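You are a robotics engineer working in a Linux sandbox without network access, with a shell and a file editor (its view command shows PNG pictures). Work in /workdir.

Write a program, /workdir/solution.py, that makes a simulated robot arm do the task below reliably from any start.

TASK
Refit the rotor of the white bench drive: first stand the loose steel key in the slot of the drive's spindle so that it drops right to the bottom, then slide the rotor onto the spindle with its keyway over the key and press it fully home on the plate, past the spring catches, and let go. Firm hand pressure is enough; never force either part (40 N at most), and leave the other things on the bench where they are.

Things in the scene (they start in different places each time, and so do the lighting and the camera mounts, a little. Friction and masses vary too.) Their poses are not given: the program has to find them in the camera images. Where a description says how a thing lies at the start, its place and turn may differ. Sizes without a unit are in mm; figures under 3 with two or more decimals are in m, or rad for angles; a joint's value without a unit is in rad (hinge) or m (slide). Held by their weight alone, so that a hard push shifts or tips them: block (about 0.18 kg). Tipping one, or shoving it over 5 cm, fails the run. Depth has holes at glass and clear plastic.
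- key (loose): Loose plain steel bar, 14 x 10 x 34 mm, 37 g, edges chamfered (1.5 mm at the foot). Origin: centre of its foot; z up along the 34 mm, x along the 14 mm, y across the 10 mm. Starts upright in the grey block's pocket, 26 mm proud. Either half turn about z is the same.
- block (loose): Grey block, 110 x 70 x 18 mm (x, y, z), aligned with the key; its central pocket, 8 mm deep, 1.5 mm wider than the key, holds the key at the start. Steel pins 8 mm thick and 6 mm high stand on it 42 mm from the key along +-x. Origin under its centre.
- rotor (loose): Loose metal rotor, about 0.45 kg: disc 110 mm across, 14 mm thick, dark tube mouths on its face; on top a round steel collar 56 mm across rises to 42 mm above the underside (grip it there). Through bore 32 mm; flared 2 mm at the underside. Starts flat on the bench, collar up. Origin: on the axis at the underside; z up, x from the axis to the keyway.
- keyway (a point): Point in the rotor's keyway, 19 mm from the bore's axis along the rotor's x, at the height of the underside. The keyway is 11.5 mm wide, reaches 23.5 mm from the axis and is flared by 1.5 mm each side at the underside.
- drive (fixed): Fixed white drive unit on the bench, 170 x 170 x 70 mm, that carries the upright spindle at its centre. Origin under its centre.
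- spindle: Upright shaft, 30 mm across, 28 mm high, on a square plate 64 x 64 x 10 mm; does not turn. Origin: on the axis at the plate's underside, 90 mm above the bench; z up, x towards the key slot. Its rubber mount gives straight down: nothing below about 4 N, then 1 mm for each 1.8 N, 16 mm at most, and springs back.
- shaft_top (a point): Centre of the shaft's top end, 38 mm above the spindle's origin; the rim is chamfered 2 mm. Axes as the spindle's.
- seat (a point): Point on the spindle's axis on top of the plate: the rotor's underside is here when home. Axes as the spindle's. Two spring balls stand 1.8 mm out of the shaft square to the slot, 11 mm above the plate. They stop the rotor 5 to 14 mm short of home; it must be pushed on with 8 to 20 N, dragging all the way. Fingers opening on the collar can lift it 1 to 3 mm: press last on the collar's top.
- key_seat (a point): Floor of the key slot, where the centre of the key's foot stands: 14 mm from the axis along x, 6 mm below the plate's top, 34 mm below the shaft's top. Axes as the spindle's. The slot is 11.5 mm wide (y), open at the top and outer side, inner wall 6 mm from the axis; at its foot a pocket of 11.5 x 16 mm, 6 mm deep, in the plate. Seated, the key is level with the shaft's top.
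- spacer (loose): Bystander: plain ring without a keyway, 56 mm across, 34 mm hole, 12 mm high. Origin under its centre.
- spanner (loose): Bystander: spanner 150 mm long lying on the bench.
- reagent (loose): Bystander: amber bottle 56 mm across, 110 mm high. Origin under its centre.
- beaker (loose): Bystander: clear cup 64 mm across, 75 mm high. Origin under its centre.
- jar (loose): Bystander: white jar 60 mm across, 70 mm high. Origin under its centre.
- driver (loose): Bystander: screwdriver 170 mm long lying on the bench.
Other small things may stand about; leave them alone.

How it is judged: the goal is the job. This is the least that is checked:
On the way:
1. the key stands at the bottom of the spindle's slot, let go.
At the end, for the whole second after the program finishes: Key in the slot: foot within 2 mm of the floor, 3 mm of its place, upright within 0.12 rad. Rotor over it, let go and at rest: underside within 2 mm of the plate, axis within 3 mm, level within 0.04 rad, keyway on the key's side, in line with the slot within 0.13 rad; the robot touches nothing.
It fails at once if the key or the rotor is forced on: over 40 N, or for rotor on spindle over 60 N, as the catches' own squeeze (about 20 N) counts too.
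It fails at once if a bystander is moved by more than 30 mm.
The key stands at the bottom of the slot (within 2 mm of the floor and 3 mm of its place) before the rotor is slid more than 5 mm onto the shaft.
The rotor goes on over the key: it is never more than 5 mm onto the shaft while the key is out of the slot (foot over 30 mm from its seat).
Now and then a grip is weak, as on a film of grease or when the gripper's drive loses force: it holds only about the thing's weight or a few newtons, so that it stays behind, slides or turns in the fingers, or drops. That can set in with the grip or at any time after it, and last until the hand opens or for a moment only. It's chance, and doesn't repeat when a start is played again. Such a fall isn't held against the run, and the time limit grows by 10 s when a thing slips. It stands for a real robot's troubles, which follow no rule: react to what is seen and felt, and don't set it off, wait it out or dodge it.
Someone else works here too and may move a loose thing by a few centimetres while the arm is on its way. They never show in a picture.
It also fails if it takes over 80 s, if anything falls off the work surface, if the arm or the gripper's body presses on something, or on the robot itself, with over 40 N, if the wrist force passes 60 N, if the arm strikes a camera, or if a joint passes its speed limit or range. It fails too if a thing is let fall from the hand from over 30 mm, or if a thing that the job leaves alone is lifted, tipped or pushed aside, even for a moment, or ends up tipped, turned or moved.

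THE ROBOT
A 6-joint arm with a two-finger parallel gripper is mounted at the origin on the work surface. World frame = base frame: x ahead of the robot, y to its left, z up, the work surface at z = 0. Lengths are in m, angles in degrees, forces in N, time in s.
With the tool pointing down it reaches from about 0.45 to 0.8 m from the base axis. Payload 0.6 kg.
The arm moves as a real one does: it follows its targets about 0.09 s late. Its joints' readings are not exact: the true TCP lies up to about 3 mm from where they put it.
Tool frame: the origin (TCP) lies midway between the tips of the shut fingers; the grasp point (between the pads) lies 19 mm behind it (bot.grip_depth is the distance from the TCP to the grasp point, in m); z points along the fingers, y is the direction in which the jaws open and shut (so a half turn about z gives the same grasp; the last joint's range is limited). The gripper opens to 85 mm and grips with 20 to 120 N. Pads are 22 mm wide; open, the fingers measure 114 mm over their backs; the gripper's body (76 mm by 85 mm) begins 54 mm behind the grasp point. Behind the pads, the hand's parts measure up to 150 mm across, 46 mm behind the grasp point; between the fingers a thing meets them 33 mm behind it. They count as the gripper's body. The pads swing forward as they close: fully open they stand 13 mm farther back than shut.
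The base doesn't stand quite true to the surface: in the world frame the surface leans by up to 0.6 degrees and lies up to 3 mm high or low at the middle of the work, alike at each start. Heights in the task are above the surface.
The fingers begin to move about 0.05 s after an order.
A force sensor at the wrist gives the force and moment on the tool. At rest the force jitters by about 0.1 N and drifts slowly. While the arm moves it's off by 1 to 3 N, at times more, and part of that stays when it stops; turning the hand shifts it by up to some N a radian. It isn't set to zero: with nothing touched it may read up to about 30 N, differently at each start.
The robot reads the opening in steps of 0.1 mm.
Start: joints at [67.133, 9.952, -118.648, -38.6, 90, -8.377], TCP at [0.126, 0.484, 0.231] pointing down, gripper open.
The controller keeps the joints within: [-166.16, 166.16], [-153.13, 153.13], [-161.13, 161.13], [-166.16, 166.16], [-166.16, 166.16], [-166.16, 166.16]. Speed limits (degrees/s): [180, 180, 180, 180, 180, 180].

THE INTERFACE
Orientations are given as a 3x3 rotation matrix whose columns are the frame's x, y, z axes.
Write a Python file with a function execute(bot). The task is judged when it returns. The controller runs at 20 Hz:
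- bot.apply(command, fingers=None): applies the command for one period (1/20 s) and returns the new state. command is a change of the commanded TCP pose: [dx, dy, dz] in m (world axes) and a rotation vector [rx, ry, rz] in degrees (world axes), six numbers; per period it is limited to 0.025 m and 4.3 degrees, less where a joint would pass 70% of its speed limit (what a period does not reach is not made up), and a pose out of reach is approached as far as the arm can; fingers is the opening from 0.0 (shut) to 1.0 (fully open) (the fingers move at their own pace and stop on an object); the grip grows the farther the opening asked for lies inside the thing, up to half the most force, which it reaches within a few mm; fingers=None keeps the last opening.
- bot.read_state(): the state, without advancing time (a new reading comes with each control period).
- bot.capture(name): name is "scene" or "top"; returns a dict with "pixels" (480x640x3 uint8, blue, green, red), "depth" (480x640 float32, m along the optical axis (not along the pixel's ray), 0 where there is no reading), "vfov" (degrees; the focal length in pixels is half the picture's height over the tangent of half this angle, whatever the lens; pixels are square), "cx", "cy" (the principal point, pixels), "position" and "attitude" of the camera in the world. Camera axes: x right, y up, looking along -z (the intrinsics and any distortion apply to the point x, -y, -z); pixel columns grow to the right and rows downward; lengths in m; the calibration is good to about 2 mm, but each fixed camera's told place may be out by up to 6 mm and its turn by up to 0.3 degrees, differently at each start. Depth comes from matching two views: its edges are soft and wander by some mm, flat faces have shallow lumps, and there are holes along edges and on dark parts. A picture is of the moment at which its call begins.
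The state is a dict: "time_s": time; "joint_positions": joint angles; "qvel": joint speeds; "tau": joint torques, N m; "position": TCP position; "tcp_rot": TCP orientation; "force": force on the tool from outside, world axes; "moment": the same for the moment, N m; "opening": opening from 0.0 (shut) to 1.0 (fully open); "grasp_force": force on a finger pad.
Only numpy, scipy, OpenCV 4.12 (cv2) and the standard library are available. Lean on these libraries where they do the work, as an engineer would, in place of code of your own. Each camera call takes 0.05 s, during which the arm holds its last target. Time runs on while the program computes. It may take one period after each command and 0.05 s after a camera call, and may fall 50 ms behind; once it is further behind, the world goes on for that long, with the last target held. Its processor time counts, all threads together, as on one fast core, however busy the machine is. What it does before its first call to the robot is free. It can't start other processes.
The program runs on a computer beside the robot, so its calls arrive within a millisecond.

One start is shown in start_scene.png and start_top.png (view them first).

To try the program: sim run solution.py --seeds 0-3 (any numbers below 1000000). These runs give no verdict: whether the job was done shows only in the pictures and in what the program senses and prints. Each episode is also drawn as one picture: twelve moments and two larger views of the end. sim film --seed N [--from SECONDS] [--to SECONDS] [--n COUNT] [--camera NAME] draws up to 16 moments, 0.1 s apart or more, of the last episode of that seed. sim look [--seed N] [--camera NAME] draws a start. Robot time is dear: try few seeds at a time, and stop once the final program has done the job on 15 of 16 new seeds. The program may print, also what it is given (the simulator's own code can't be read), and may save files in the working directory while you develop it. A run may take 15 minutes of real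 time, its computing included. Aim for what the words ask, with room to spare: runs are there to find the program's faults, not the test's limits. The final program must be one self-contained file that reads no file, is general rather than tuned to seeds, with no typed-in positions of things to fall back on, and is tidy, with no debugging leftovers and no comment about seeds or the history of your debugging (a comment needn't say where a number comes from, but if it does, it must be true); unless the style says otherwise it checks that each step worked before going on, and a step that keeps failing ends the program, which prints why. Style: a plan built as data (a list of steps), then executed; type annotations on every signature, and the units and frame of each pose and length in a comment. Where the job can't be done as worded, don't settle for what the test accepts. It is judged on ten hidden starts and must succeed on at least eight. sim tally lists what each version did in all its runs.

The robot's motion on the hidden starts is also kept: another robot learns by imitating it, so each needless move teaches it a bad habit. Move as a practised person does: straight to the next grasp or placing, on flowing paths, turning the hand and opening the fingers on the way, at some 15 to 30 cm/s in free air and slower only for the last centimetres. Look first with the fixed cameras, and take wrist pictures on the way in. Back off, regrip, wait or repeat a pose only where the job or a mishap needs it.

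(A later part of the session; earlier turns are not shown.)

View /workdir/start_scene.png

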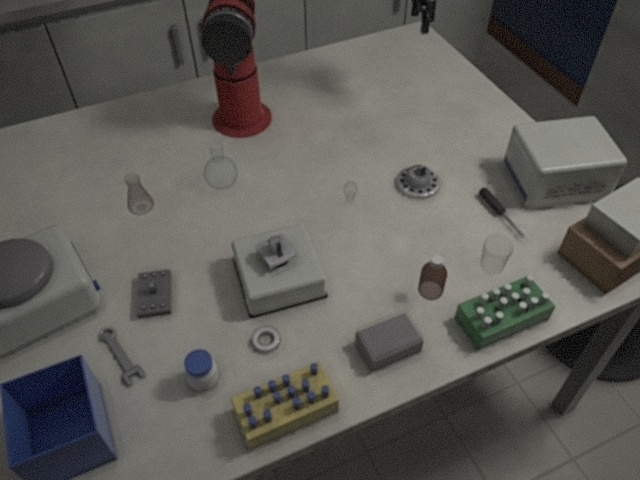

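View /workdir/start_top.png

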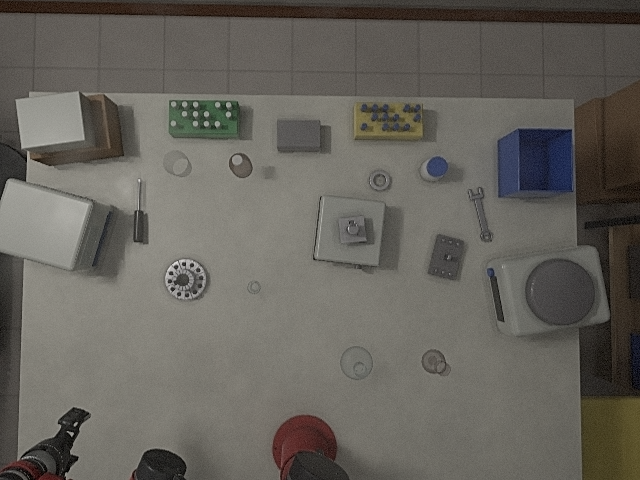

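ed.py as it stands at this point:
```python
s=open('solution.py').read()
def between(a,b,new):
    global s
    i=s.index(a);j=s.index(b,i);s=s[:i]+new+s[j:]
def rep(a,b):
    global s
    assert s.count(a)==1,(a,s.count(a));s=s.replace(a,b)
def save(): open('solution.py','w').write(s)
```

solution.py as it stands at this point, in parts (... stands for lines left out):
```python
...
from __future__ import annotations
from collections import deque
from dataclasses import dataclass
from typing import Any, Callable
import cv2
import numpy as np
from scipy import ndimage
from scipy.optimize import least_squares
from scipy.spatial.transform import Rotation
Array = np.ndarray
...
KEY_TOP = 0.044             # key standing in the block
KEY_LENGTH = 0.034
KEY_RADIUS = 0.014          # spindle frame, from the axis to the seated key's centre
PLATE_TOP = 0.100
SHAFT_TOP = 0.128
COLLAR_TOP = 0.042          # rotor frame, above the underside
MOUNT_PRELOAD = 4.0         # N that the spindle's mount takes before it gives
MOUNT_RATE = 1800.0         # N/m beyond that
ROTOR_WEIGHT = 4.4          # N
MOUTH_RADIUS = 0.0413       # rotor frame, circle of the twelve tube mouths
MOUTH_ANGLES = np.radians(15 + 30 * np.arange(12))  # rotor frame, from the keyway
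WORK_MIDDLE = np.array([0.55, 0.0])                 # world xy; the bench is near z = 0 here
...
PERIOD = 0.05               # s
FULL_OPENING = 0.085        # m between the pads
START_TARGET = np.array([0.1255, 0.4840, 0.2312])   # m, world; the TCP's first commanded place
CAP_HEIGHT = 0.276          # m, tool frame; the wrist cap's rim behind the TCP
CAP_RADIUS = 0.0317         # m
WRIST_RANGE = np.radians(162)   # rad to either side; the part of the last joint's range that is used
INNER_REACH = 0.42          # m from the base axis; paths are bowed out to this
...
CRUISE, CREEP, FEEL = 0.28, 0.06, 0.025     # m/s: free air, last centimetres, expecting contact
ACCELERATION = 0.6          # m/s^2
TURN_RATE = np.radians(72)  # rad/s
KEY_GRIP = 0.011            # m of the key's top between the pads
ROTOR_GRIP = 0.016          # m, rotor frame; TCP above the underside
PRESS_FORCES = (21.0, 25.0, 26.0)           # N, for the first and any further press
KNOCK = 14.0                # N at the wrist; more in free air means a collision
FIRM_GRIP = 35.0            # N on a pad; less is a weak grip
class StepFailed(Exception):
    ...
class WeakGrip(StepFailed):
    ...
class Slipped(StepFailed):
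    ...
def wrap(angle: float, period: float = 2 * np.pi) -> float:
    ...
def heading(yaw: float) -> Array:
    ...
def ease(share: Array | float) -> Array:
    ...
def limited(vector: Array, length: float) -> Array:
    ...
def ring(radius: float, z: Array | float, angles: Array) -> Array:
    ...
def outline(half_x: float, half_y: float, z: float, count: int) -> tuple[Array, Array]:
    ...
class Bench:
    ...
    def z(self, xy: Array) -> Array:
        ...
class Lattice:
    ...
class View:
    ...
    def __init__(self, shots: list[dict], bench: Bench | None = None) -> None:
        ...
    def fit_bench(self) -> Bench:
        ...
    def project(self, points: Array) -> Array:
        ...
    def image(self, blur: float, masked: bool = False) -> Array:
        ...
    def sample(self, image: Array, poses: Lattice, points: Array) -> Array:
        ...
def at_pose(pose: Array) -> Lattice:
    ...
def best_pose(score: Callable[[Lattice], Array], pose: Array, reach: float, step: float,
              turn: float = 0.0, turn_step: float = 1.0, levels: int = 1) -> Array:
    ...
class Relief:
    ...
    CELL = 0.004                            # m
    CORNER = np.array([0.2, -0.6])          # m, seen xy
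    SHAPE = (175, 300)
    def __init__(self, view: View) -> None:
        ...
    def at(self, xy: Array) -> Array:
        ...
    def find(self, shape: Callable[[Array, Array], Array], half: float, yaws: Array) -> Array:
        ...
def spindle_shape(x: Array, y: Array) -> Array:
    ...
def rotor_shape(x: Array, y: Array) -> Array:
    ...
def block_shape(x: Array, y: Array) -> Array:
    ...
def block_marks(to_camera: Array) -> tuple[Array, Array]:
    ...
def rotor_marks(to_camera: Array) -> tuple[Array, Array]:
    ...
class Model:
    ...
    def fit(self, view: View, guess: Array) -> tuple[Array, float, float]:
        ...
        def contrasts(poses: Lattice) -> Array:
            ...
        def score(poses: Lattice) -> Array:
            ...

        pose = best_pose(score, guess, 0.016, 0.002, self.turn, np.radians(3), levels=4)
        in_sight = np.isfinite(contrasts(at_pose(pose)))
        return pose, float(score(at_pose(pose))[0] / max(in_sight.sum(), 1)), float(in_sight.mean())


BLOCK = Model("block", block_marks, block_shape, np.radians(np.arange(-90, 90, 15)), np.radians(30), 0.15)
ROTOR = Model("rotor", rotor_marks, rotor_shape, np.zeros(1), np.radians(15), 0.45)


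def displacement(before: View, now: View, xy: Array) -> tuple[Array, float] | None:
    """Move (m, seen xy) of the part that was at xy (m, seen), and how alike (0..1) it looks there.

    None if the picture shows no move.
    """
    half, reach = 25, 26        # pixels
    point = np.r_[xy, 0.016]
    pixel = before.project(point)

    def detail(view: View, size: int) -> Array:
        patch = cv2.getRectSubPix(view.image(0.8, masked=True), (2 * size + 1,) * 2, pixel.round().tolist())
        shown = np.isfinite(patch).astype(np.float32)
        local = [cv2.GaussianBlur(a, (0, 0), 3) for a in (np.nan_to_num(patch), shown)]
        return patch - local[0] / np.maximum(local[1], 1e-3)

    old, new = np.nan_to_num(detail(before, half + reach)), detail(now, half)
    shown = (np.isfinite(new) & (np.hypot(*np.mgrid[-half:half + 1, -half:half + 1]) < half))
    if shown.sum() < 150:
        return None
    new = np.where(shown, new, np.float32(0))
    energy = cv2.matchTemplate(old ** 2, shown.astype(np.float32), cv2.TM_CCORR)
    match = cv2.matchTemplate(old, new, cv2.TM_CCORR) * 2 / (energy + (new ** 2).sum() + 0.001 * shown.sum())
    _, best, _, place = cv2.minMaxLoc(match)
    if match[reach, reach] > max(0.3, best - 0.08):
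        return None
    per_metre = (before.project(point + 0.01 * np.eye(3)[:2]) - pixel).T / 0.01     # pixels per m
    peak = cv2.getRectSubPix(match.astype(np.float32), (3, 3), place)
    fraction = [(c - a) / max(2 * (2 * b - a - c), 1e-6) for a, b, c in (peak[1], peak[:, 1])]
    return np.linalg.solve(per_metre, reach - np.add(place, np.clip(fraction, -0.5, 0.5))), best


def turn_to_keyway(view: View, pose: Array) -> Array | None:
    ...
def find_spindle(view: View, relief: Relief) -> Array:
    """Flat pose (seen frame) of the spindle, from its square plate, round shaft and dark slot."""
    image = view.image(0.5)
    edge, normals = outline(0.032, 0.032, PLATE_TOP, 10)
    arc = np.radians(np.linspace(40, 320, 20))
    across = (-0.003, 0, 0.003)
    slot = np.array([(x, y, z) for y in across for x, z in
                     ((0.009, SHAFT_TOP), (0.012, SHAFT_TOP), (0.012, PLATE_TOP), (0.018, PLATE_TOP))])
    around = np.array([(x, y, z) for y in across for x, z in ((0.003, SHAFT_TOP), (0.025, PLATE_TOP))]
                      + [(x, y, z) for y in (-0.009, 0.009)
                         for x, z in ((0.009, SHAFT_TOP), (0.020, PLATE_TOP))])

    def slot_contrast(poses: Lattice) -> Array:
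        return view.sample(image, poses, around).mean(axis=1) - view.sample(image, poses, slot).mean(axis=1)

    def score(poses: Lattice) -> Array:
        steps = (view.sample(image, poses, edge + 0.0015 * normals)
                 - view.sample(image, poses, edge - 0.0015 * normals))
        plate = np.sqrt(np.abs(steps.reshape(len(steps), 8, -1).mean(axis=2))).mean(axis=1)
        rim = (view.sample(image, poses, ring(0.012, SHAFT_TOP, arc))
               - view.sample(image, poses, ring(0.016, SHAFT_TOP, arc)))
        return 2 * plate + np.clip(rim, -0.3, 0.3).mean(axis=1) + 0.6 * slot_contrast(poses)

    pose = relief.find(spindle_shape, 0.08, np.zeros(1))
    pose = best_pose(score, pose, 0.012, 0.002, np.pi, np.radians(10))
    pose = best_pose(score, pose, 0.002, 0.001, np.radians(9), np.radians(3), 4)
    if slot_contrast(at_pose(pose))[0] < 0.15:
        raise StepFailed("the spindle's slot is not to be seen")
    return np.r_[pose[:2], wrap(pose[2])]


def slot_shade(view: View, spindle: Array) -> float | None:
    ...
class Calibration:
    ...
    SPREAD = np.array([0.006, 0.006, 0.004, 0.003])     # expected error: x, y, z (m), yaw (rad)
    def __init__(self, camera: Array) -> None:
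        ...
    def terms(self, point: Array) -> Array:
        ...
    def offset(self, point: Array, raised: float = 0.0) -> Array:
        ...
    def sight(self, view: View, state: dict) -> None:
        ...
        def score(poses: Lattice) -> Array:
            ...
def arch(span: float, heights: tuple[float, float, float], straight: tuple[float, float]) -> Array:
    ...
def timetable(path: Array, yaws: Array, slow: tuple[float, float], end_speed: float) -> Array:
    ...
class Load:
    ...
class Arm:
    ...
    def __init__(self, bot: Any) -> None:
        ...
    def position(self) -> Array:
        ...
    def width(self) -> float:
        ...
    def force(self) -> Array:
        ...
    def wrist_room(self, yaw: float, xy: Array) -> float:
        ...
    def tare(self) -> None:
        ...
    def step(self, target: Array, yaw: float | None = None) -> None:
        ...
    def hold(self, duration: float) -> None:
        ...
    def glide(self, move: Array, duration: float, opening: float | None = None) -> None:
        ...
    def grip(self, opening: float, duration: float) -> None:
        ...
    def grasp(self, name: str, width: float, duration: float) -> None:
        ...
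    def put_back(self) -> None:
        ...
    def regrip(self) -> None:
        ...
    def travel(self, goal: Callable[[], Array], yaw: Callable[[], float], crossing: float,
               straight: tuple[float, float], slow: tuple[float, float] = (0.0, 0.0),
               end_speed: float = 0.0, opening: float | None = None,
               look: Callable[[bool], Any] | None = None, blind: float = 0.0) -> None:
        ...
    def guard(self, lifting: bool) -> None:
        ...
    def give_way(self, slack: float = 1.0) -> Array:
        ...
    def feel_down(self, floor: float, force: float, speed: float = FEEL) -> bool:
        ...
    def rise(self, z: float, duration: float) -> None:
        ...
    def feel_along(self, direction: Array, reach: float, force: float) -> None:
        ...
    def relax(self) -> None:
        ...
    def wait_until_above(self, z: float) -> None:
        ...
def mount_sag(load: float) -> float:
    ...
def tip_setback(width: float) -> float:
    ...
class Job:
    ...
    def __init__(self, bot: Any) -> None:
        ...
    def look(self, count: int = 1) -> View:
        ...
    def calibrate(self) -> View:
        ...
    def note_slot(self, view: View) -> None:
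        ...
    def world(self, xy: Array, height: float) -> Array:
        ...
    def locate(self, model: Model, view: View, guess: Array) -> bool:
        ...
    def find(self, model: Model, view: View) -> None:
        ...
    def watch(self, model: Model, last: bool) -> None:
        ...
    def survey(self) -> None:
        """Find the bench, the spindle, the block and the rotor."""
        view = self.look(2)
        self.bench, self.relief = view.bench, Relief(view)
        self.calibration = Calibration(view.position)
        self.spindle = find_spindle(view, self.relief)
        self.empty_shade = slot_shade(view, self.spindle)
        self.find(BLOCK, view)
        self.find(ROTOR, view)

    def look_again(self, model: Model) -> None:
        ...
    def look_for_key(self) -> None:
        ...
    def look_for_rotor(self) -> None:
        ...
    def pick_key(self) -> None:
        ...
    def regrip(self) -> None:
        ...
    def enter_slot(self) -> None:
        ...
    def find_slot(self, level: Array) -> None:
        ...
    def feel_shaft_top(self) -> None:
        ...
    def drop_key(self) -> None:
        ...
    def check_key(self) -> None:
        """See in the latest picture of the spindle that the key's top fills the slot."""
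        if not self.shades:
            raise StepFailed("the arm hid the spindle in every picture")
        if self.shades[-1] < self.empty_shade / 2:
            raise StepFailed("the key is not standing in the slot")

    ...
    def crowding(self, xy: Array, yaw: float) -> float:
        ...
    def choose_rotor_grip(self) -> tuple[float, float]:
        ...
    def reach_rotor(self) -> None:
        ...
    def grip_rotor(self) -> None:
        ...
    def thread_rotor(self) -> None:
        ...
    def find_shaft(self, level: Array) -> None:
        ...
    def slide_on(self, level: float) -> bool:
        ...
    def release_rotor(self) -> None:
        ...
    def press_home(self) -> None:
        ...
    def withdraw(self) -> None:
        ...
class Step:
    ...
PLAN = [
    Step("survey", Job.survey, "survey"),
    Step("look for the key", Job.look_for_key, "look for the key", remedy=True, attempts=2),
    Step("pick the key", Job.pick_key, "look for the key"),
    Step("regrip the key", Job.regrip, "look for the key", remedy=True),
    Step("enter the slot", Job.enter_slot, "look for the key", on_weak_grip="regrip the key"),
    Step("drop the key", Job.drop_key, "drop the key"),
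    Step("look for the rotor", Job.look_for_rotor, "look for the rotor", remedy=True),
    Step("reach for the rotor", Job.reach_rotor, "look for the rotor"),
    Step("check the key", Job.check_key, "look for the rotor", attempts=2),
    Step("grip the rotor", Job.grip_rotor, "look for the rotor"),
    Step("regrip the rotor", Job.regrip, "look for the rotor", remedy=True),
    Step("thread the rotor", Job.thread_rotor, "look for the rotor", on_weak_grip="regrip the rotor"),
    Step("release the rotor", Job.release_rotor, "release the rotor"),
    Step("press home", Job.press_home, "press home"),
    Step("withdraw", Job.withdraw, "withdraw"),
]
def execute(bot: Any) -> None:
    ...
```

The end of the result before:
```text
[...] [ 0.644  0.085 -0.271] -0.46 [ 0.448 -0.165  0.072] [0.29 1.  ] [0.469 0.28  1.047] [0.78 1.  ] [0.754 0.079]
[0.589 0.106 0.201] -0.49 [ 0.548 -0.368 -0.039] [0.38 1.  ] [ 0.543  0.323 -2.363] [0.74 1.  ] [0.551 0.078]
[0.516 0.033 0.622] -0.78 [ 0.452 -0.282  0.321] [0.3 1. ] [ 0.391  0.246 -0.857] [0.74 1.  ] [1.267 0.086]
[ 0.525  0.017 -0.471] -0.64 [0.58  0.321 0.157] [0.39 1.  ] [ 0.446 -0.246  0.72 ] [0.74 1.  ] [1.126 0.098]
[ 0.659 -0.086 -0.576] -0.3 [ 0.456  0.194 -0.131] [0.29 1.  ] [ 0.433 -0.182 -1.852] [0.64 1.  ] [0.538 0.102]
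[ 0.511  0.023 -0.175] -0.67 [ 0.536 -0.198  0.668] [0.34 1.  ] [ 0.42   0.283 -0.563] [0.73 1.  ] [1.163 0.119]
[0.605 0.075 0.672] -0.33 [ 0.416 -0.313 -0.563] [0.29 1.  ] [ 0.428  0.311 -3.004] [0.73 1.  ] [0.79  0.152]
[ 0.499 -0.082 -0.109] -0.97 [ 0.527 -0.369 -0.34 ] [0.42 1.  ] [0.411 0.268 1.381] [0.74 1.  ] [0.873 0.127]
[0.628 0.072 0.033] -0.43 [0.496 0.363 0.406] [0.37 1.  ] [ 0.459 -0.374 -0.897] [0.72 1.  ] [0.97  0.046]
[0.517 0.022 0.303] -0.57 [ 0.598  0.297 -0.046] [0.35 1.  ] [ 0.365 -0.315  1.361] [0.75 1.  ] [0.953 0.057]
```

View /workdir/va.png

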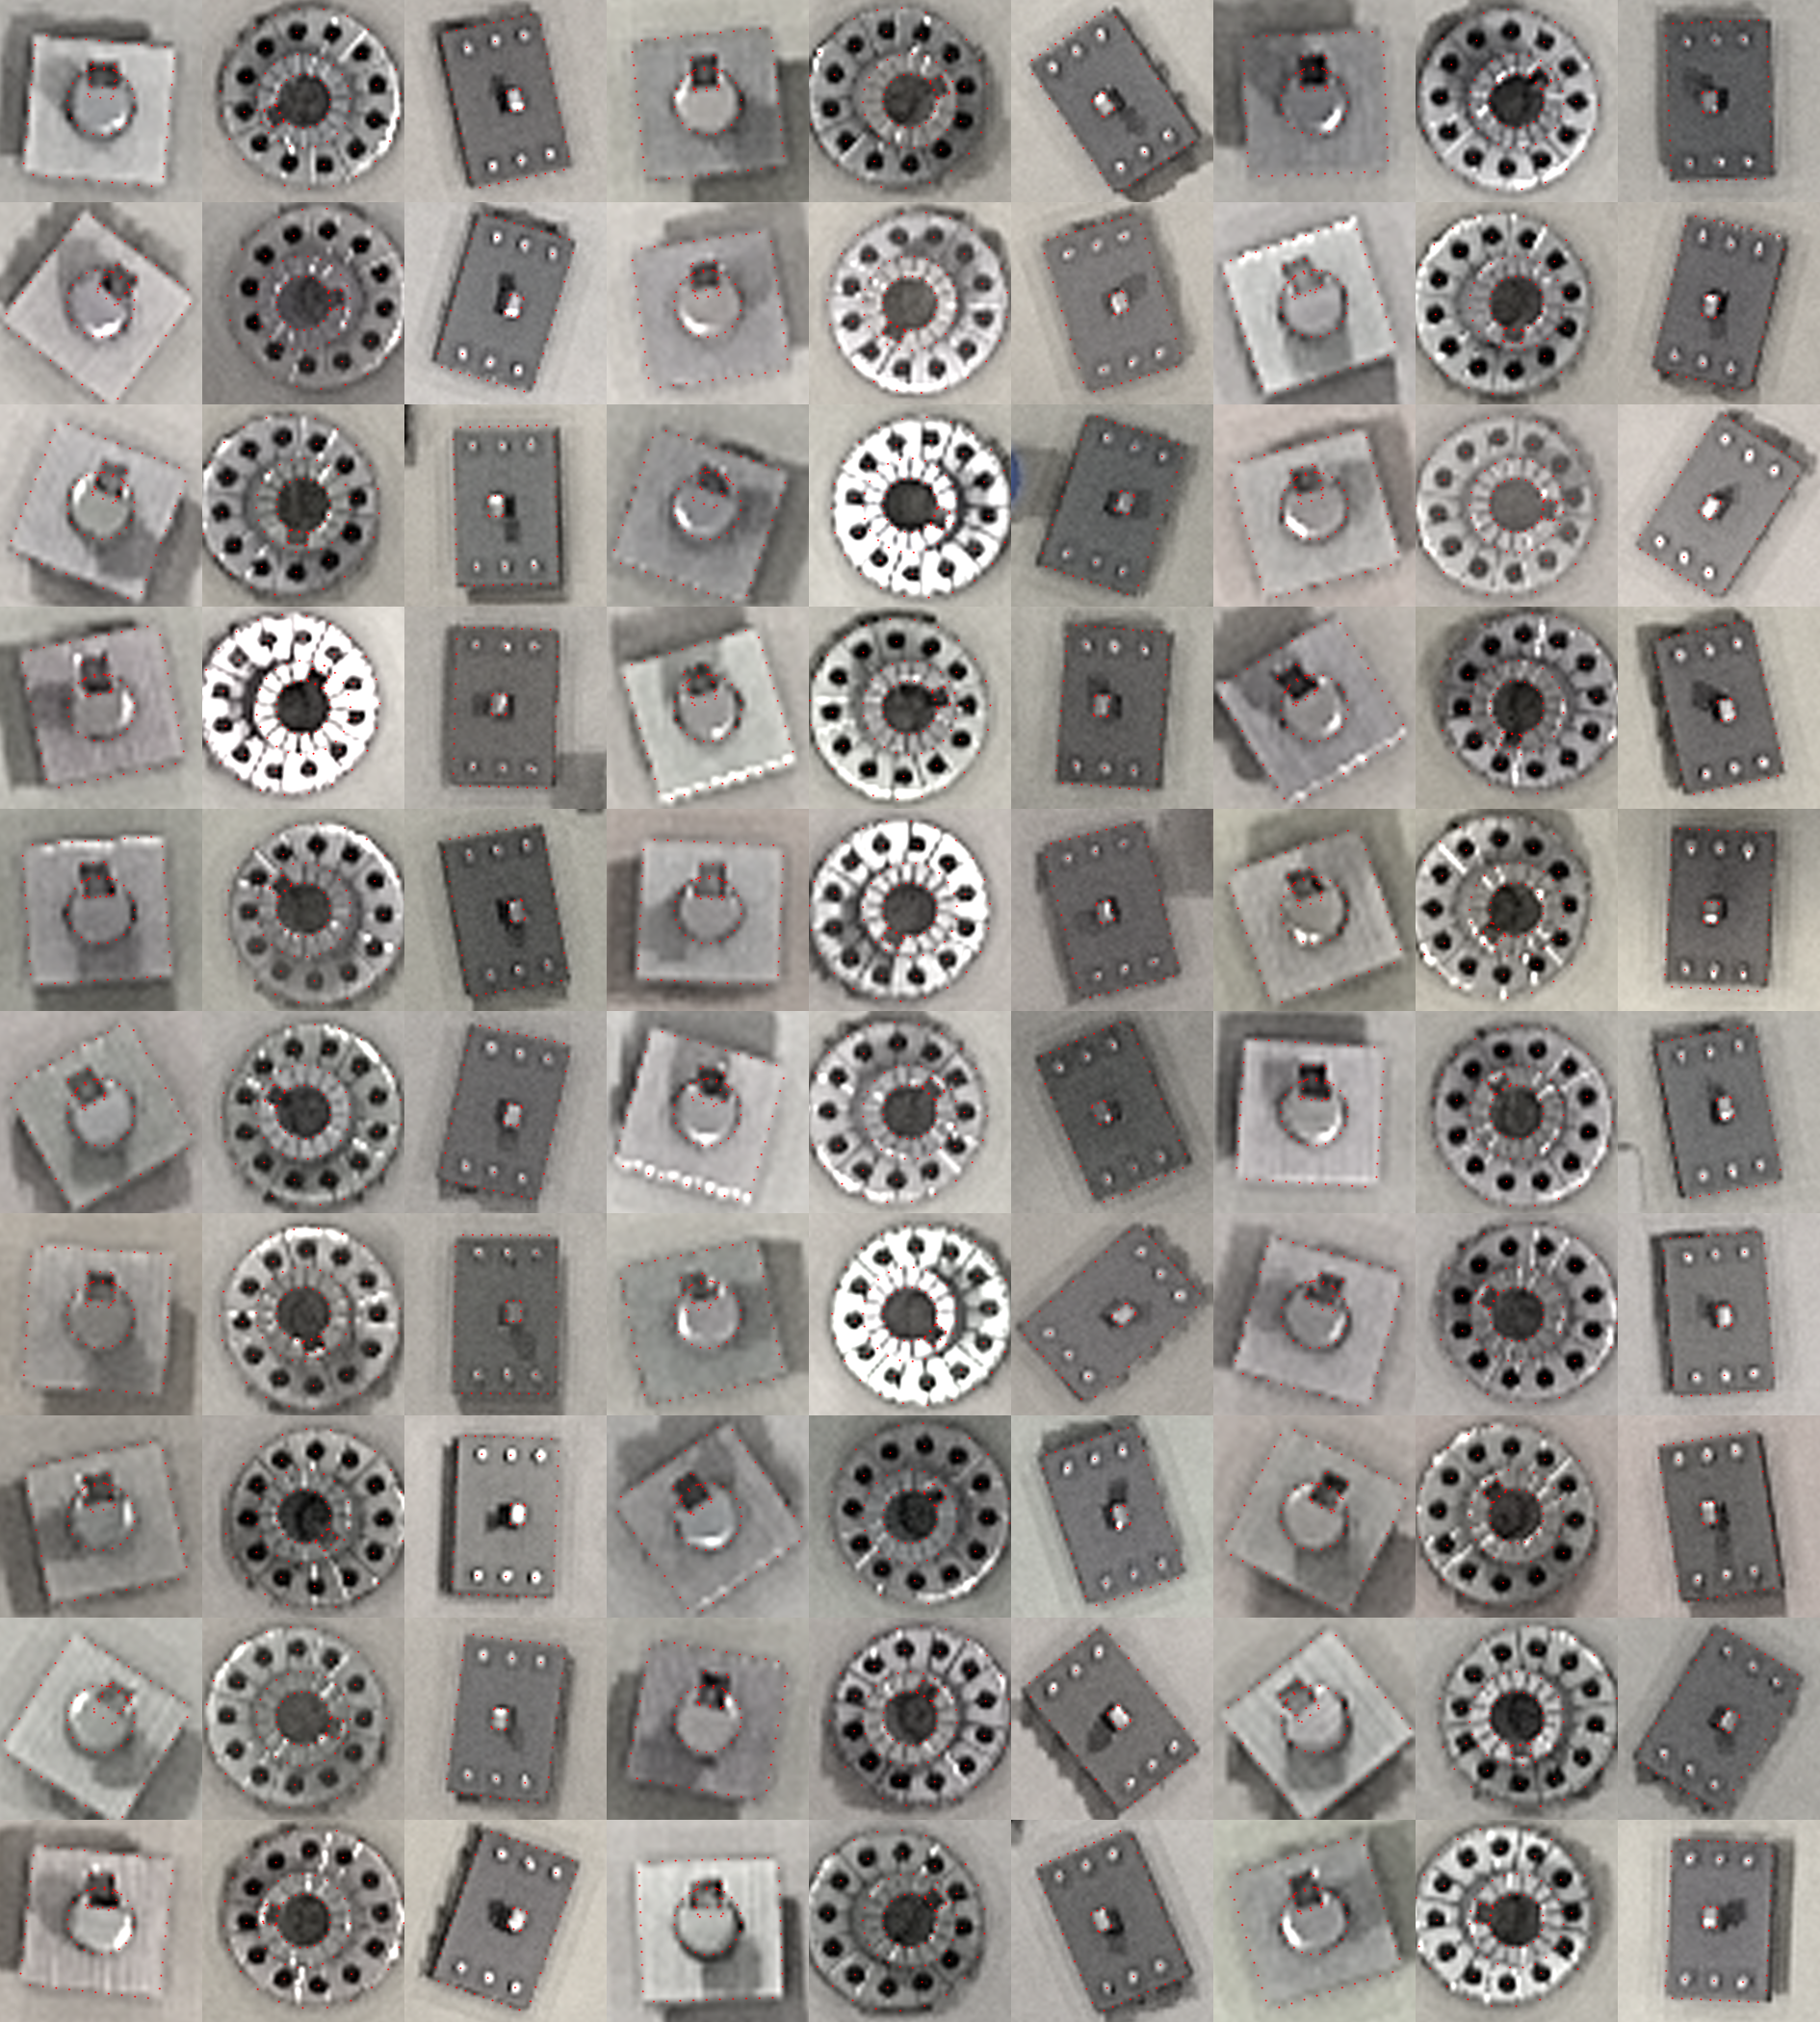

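```bash
cd /workdir; cat > p.py <<'E'
from ed import *
rep("np.radians(15), 0.45)","np.radians(15), 0.3)")
rep("[0] < 0.15:","[0] < 0.06:")
rep("self.empty_shade / 2:","min(self.empty_shade / 2, -0.18):")
rep("    match = cv2.matchTemplate(old, new, cv2.TM_CCORR) * 2 / (energy + (new ** 2).sum() + 0.001 * shown.sum())","    energy += (new ** 2).sum() + 0.001 * shown.sum()\n    match = 2 * cv2.matchTemplate(old, new, cv2.TM_CCORR) / energy")
rep("match.astype(np.float32)","match")
rep("self.empty_shade = slot_shade(view, self.spindle)","self.empty_shade = slot_shade(view, self.spindle) or 0.0")
save()
d=open('devtail.txt').read()
i=d.index('    osl=Job.slide_on')
inj='''    once=set()
    def first(k):
        r=k not in once;once.add(k);return r
    mode=lambda:{'11879':'aim','27882':'drop','14338':'keyway','45601':'proud'}.get('%05d'%(int(B.shots[0][2]['position'][0]*1e7)%100000))
    ofs=Job.find_slot
    Job.find_slot=lambda j,l:ofs(j,l+np.r_[heading(j.spindle[2]+np.pi/2)*.0045,0]*(mode()=='aim'))
    osh=Job.find_shaft
    def sh(j,l):
        if mode()=='aim':
            d=np.r_[-heading(j.spindle[2])*.005,0];j.arm.glide(d,.2);l=l+d
        osh(j,l)
    Job.find_shaft=sh
    og=Arm.guard
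    def gd(a,l):
        if B.name=='thread the rotor':
            if mode()=='drop' and a.target[2]>.04 and first('w'): raise WeakGrip('injected')
            if mode()=='drop' and np.linalg.norm((a.target-a.held.origin)[:2])>.04 and first('d'):
                a.opening=.062;h=a.held;a.held=None
                for _ in range(4):a.step(a.target+[.003,.008,0])
                a.opening=.042;a.held=h
        if B.name=='enter the slot' and mode()=='keyway' and a.target[2]>.05 and first('k'): raise WeakGrip('injected')
        og(a,l)
    Arm.guard=gd
    ogr=Arm.grasp
    def gr(a,n,w,t):
        ogr(a,n,w,t)
        if mode()=='keyway' and n=='rotor' and first('y'): B.job.placing_yaw-=np.pi/6
    Arm.grasp=gr
    ofa=Arm.feel_along
    def fa(a,d,r,f):
        ofa(a,d,r,f)
        if mode()=='proud' and first('p'): a.glide(np.r_[-d*.004,0],.3);a.hold(.3)
    Arm.feel_along=fa
'''
open('injtail.txt','w').write(d[:i]+inj+d[i:])
E
python3 p.py; cat solution.py injtail.txt > inj.py; sim run inj.py --seeds 0,1,5,6 | cut -c1-130
```

```text
seed 0: ran (14.4 s)
  peaks (forces smoothed over 0.04 s; joint_speed as a share of its limit): {'wrist_N': 5.17, 'joint_speed': 0.26}
  printed:
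     0.00 survey             p[124.9 482.5 227.3] yaw75 F[0. 0. 0.] w85.0 g0 off[0. 0. 0. 0.] lift0.0
     4.70 pick the key       p[ 517.2 -293.8   34.5] yaw-27 F[-0.1  0.1  0.5] w7.8 g59 off[3.2 1.6 0.8 0.1] lift0.0
     9.45 enter the slot     p[501.4  62.2 124.7] yaw-2 F[ 0.   0.4 -0.2] w7.8 g59 off[ 3.2  1.6  0.6 -0.1] lift-4.7
    10.70 drop the key       p[501.5  62.2 126. ] yaw-2 F[0.7 0.3 1. ] w7.7 g60 off[ 3.2  1.6  0.6 -0.1] lift-4.7
    drop the key: the key stands proud of the shaft
    11.85 drop the key       p[501.5  62.5 127.5] yaw-2 F[0.2 0.1 1.1] w7.6 g59 off[ 3.2  1.6  0.6 -0.1] lift-4.7
    drop the key: the key stands proud of the shaft
    13.00 drop the key       p[501.7  62.2 129.1] yaw-2 F[ 0.6 -0.1  1.2] w7.3 g58 off[ 3.2  1.6  0.6 -0.1] lift-4.7
    drop the key: the key stands proud of the shaft
    Stopped: 'drop the key' failed 3 times.
    WEAK [] [] 0
    tag 11879
seed 1: ran (27.85 s)
  peaks (forces smoothed over 0.04 s; joint_speed as a share of its limit): {'wrist_N': 21.73, 'joint_speed': 0.48}
  printed:
     0.00 survey             p[124.9 482.5 227.3] yaw75 F[0. 0. 0.] w85.0 g0 off[0. 0. 0. 0.] lift0.0
     3.15 pick the key       p[498.6 250.   33.3] yaw6 F[ 0.2 -0.   1.1] w7.8 g59 off[-6.9  5.9  2.3 -0.1] lift0.0
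     6.75 enter the slot     p[588.7  50.5 132.2] yaw7 F[ 0.4 -1.7  0.1] w7.8 g59 off[-6.6  5.9  2.1  0.4] lift2.8
     8.10 drop the key       p[586.3  49.3 133.4] yaw7 F[ 0.1 -0.2  0.7] w1.0 g0 off[-6.6  5.9  2.1  0.4] lift2.8
    10.70 reach for the rotor p[ 408.8 -241.3   20.6] yaw-1 F[-0.2 -0.1 -0.2] w78.0 g0 off[-6.4  6.6  4.2  0.8] lift2.8
    10.70 check the key      p[ 408.8 -241.3   20.6] yaw-1 F[-0.2 -0.1 -0.2] w78.0 g0 off[-6.4  6.6  4.2  0.8] lift2.8
    11.20 grip the rotor     p[ 410.  -242.    20.7] yaw-1 F[-0.6  0.5  6.1] w53.8 g65 off[-6.4  6.6  4.2  0.8] lift2.8
    11.50 thread the rotor   p[ 407.7 -239.9   31. ] yaw-1 F[-0.3 -0.2 -4.6] w53.8 g64 off[-6.4  6.6  4.2  0.8] lift2.8
    thread the rotor: injected
    13.40 regrip the rotor   p[ 409.4 -241.5   19.9] yaw-1 F[ 0.6 -0.4  1.3] w53.8 g65 off[-6.4  6.6  4.2  0.8] lift2.8
    14.70 thread the rotor   p[ 442.1 -179.4  172.8] yaw-31 F[1.1 1.  0.8] w42.6 g0 off[-6.4  6.6  4.2  0.8] lift2.8
    thread the rotor: the rotor slipped out of the fingers
    16.75 look for the rotor p[ 362.4 -343.3  229.8] yaw-55 F[-0.9 -0.7  0.2] w58.6 g0 off[-6.4  6.6  4.2  0.8] lift2.8
    18.85 reach for the rotor p[ 474.3 -183.6   20.4] yaw-70 F[ 0.8  1.2 -0. ] w78.0 g0 off[-6.3  6.6  4.4  1.2] lift2.8
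    18.85 check the key      p[ 474.3 -183.6   20.4] yaw-70 F[ 0.8  1.2 -0. ] w78.0 g0 off[-6.3  6.6  4.4  1.2] lift2.8
    19.35 grip the rotor     p[ 475.3 -184.3   20. ] yaw-70 F[0.3 0.3 3.3] w53.8 g65 off[-6.3  6.6  4.4  1.2] lift2.8
          slide True shift 1.9 0.7 depth 28.8 shade -0.85 [-0.01 -0.   -0.    0.01  0.01  0.  ]
    23.20 thread the rotor   p[576.2  48.9 117.9] yaw-128 F[-1.   0.6  7.4] w53.8 g65 off[-6.3  6.6  4.4  1.2] lift2.8
    24.25 release the rotor  p[576.2  49.1 153.3] yaw-128 F[ 0.3 -0.2  0.3] w44.3 g0 off[-6.3  6.6  4.4  1.2] lift2.8
          short -0.3 at 25.8 N
    25.45 press home         p[577.   49.2 130.8] yaw-128 F[-2.2  0.  21.4] w38.1 g11 off[-6.3  6.6  4.4  1.2] lift2.8
    26.45 withdraw           p[576.3  48.8 183.7] yaw-128 F[-0.3 -0.2 -0.2] w38.1 g0 off[-6.3  6.6  4.4  1.2] lift2.8
    The key is seated and the rotor is home.
    WEAK [('thread the rotor', 14.55)] [('thread the rotor', 14.65)] 3
    tag 27882
seed 5: ran (22.7 s)
  peaks (forces smoothed over 0.04 s; joint_speed as a share of its limit): {'wrist_N': 21.37, 'joint_speed': 0.6}
  printed:
     0.00 survey             p[124.9 482.5 227.3] yaw75 F[0. 0. 0.] w85.0 g0 off[0. 0. 0. 0.] lift0.0
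     4.55 pick the key       p[ 391.4 -294.8   34.9] yaw25 F[ 0.1 -0.2  0.9] w7.8 g59 off[-2.   2.   2.1 -0.8] lift0.0
     8.85 enter the slot     p[487.  126.3 131.6] yaw-32 F[ 0.1 -0.1  0.1] w7.8 g59 off[-1.9  1.   4.7 -1.9] lift2.5
    10.70 drop the key       p[489.3 125.5 132.8] yaw-32 F[0.2 0.1 0.7] w4.5 g59 off[-1.9  1.   4.7 -1.9] lift2.5
    drop the key: the key stands proud of the shaft
    11.80 drop the key       p[491.  124.1 135.1] yaw-32 F[-1.3 -2.6  4.3] w1.0 g2 off[-1.9  1.   4.7 -1.9] lift2.5
    13.95 reach for the rotor p[487.1 319.4  18.3] yaw-105 F[ 1.4  0.4 -2.9] w78.0 g0 off[-1.5  0.6  5.5 -3.5] lift2.5
    13.95 check the key      p[487.1 319.4  18.3] yaw-105 F[ 1.4  0.4 -2.9] w78.0 g0 off[-1.5  0.6  5.5 -3.5] lift2.5
    14.45 grip the rotor     p[488.5 319.9  18.2] yaw-105 F[-0.4 -0.6  3.8] w53.8 g65 off[-1.5  0.6  5.5 -3.5] lift2.5
          slide True shift 0.5 -0.5 depth 19.6 shade -1.05 [0.43 0.16]
    17.80 thread the rotor   p[474.7 134.  126.4] yaw-32 F[-2.7 -1.1  7.3] w53.8 g65 off[-1.5  0.6  5.5 -3.5] lift2.5
    18.85 release the rotor  p[474.3 133.8 161.3] yaw-32 F[-0.   0.1  0. ] w44.3 g0 off[-1.5  0.6  5.5 -3.5] lift2.5
          short -0.4 at 25.8 N
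    20.30 press home         p[475.4 133.7 129.8] yaw-32 F[-2.3 -0.4 21.4] w38.1 g11 off[-1.5  0.6  5.5 -3.5] lift2.5
    21.30 withdraw           p[474.4 133.9 182.1] yaw-32 F[0.4 0.2 0.4] w38.1 g0 off[-1.5  0.6  5.5 -3.5] lift2.5
    The key is seated and the rotor is home.
    WEAK [] [] 0
    tag 45601
seed 6: ran (43.95 s)
  peaks (forces smoothed over 0.04 s; joint_speed as a share of its limit): {'wrist_N': 21.88, 'joint_speed': 0.54}
  printed:
     0.00 survey             p[124.9 482.5 227.3] yaw75 F[0. 0. 0.] w85.0 g0 off[0. 0. 0. 0.] lift0.0
     4.60 pick the key       p[ 583.6 -217.7   34.9] yaw8 F[ 0.  -0.5  0.6] w7.8 g59 off[-2.2  0.5 -0.   0.1] lift0.0
     4.90 enter the slot     p[ 582.9 -217.4   45.6] yaw8 F[ 0.3  0.5 -1.1] w7.8 g59 off[-2.2  0.5 -0.   0.1] lift0.0
    enter the slot: injected
     6.80 regrip the key     p[ 583.4 -217.5   34.5] yaw8 F[ 0.1 -0.2 -0.4] w7.8 g59 off[-2.2  0.5 -0.   0.1] lift0.0
    10.50 enter the slot     p[524.7  46.1 132.5] yaw-13 F[0.1 0.2 0.3] w7.8 g59 off[-2.2  0.5 -0.2  0.2] lift3.3
    11.65 drop the key       p[524.1  46.4 133.6] yaw-13 F[-0.1 -0.2  0.3] w1.0 g0 off[-2.2  0.5 -0.2  0.2] lift3.3
    14.35 reach for the rotor p[333.4 364.8  18.3] yaw-51 F[-0.1 -0.6 -0.1] w78.0 g0 off[-2.5 -0.1  1.7  2.3] lift3.3
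    14.35 check the key      p[333.4 364.8  18.3] yaw-51 F[-0.1 -0.6 -0.1] w78.0 g0 off[-2.5 -0.1  1.7  2.3] lift3.3
    14.85 grip the rotor     p[334.4 365.4  17.8] yaw-51 F[-0.4 -0.3  5.8] w53.8 g64 off[-2.5 -0.1  1.7  2.3] lift3.3
          slide False shift 1.6 0.3 depth 3.9 shade -0.43 [0.1  0.11 0.1 ]
          slide False shift -0.0 0.1 depth 4.5 shade -0.43 [0.1  0.11 0.1 ]
          slide False shift 1.3 -1.0 depth 4.6 shade -0.43 [0.1  0.11 0.1 ]
          slide False shift 2.0 0.5 depth 4.2 shade -0.43 [0.1  0.11 0.1 ]
          slide False shift 2.3 0.3 depth 4.0 shade -0.43 [0.1  0.11 0.1 ]
    25.40 thread the rotor   p[504.6  50.6 148.6] yaw92 F[-0.5  0.3 -0.3] w53.8 g64 off[-2.5 -0.1  1.7  2.3] lift3.3
    thread the rotor: the rotor does not go onto the shaft
    31.65 look for the rotor p[159.  472.3 229.8] yaw-28 F[-0.2  0.6 -0.7] w69.8 g0 off[-2.5 -0.1  1.7  2.3] lift3.3
    33.80 reach for the rotor p[333.5 364.5  17.7] yaw-51 F[ 1.1  0.1 -0.2] w78.0 g0 off[-2.5 -0.1  1.9  2.2] lift3.3
    33.80 check the key      p[333.5 364.5  17.7] yaw-51 F[ 1.1  0.1 -0.2] w78.0 g0 off[-2.5 -0.1  1.9  2.2] lift3.3
    34.30 grip the rotor     p[334.4 365.5  17.8] yaw-51 F[-0.4 -0.4  6.6] w53.8 g63 off[-2.5 -0.1  1.9  2.2] lift3.3
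          slide True shift 0.0 0.3 depth 28.9 shade -0.43 [0.1  0.11 0.1  0.11 0.11 0.06]
    39.25 thread the rotor   p[511.1  49.8 118.1] yaw122 F[-0.5  1.9  7.8] w53.8 g65 off[-2.5 -0.1  1.9  2.2] lift3.3
    40.30 release the rotor  p[510.8  49.8 153.1] yaw122 F[-0.2  0.   0.1] w44.3 g0 off[-2.5 -0.1  1.9  2.2] lift3.3
          short -1.3 at 25.9 N
    41.55 press home         p[512.   49.5 129.9] yaw122 F[-2.5  0.1 21.5] w38.1 g11 off[-2.5 -0.1  1.9  2.2] lift3.3
    42.55 withdraw           p[510.9  49.8 183.2] yaw122 F[ 0.1  0.1 -0.4] w37.9 g0 off[-2.5 -0.1  1.9  2.2] lift3.3
    The key is seated and the rotor is home.
    WEAK [] [] 0
    tag 14338
seed 0 drawn, picture: /workdir/pics/film_74_0.png
seed 1 drawn, picture: /workdir/pics/film_74_1.png
seed 5 drawn, picture: /workdir/pics/film_74_5.png
seed 6 drawn, picture: /workdir/pics/film_74_6.png
4 run
```

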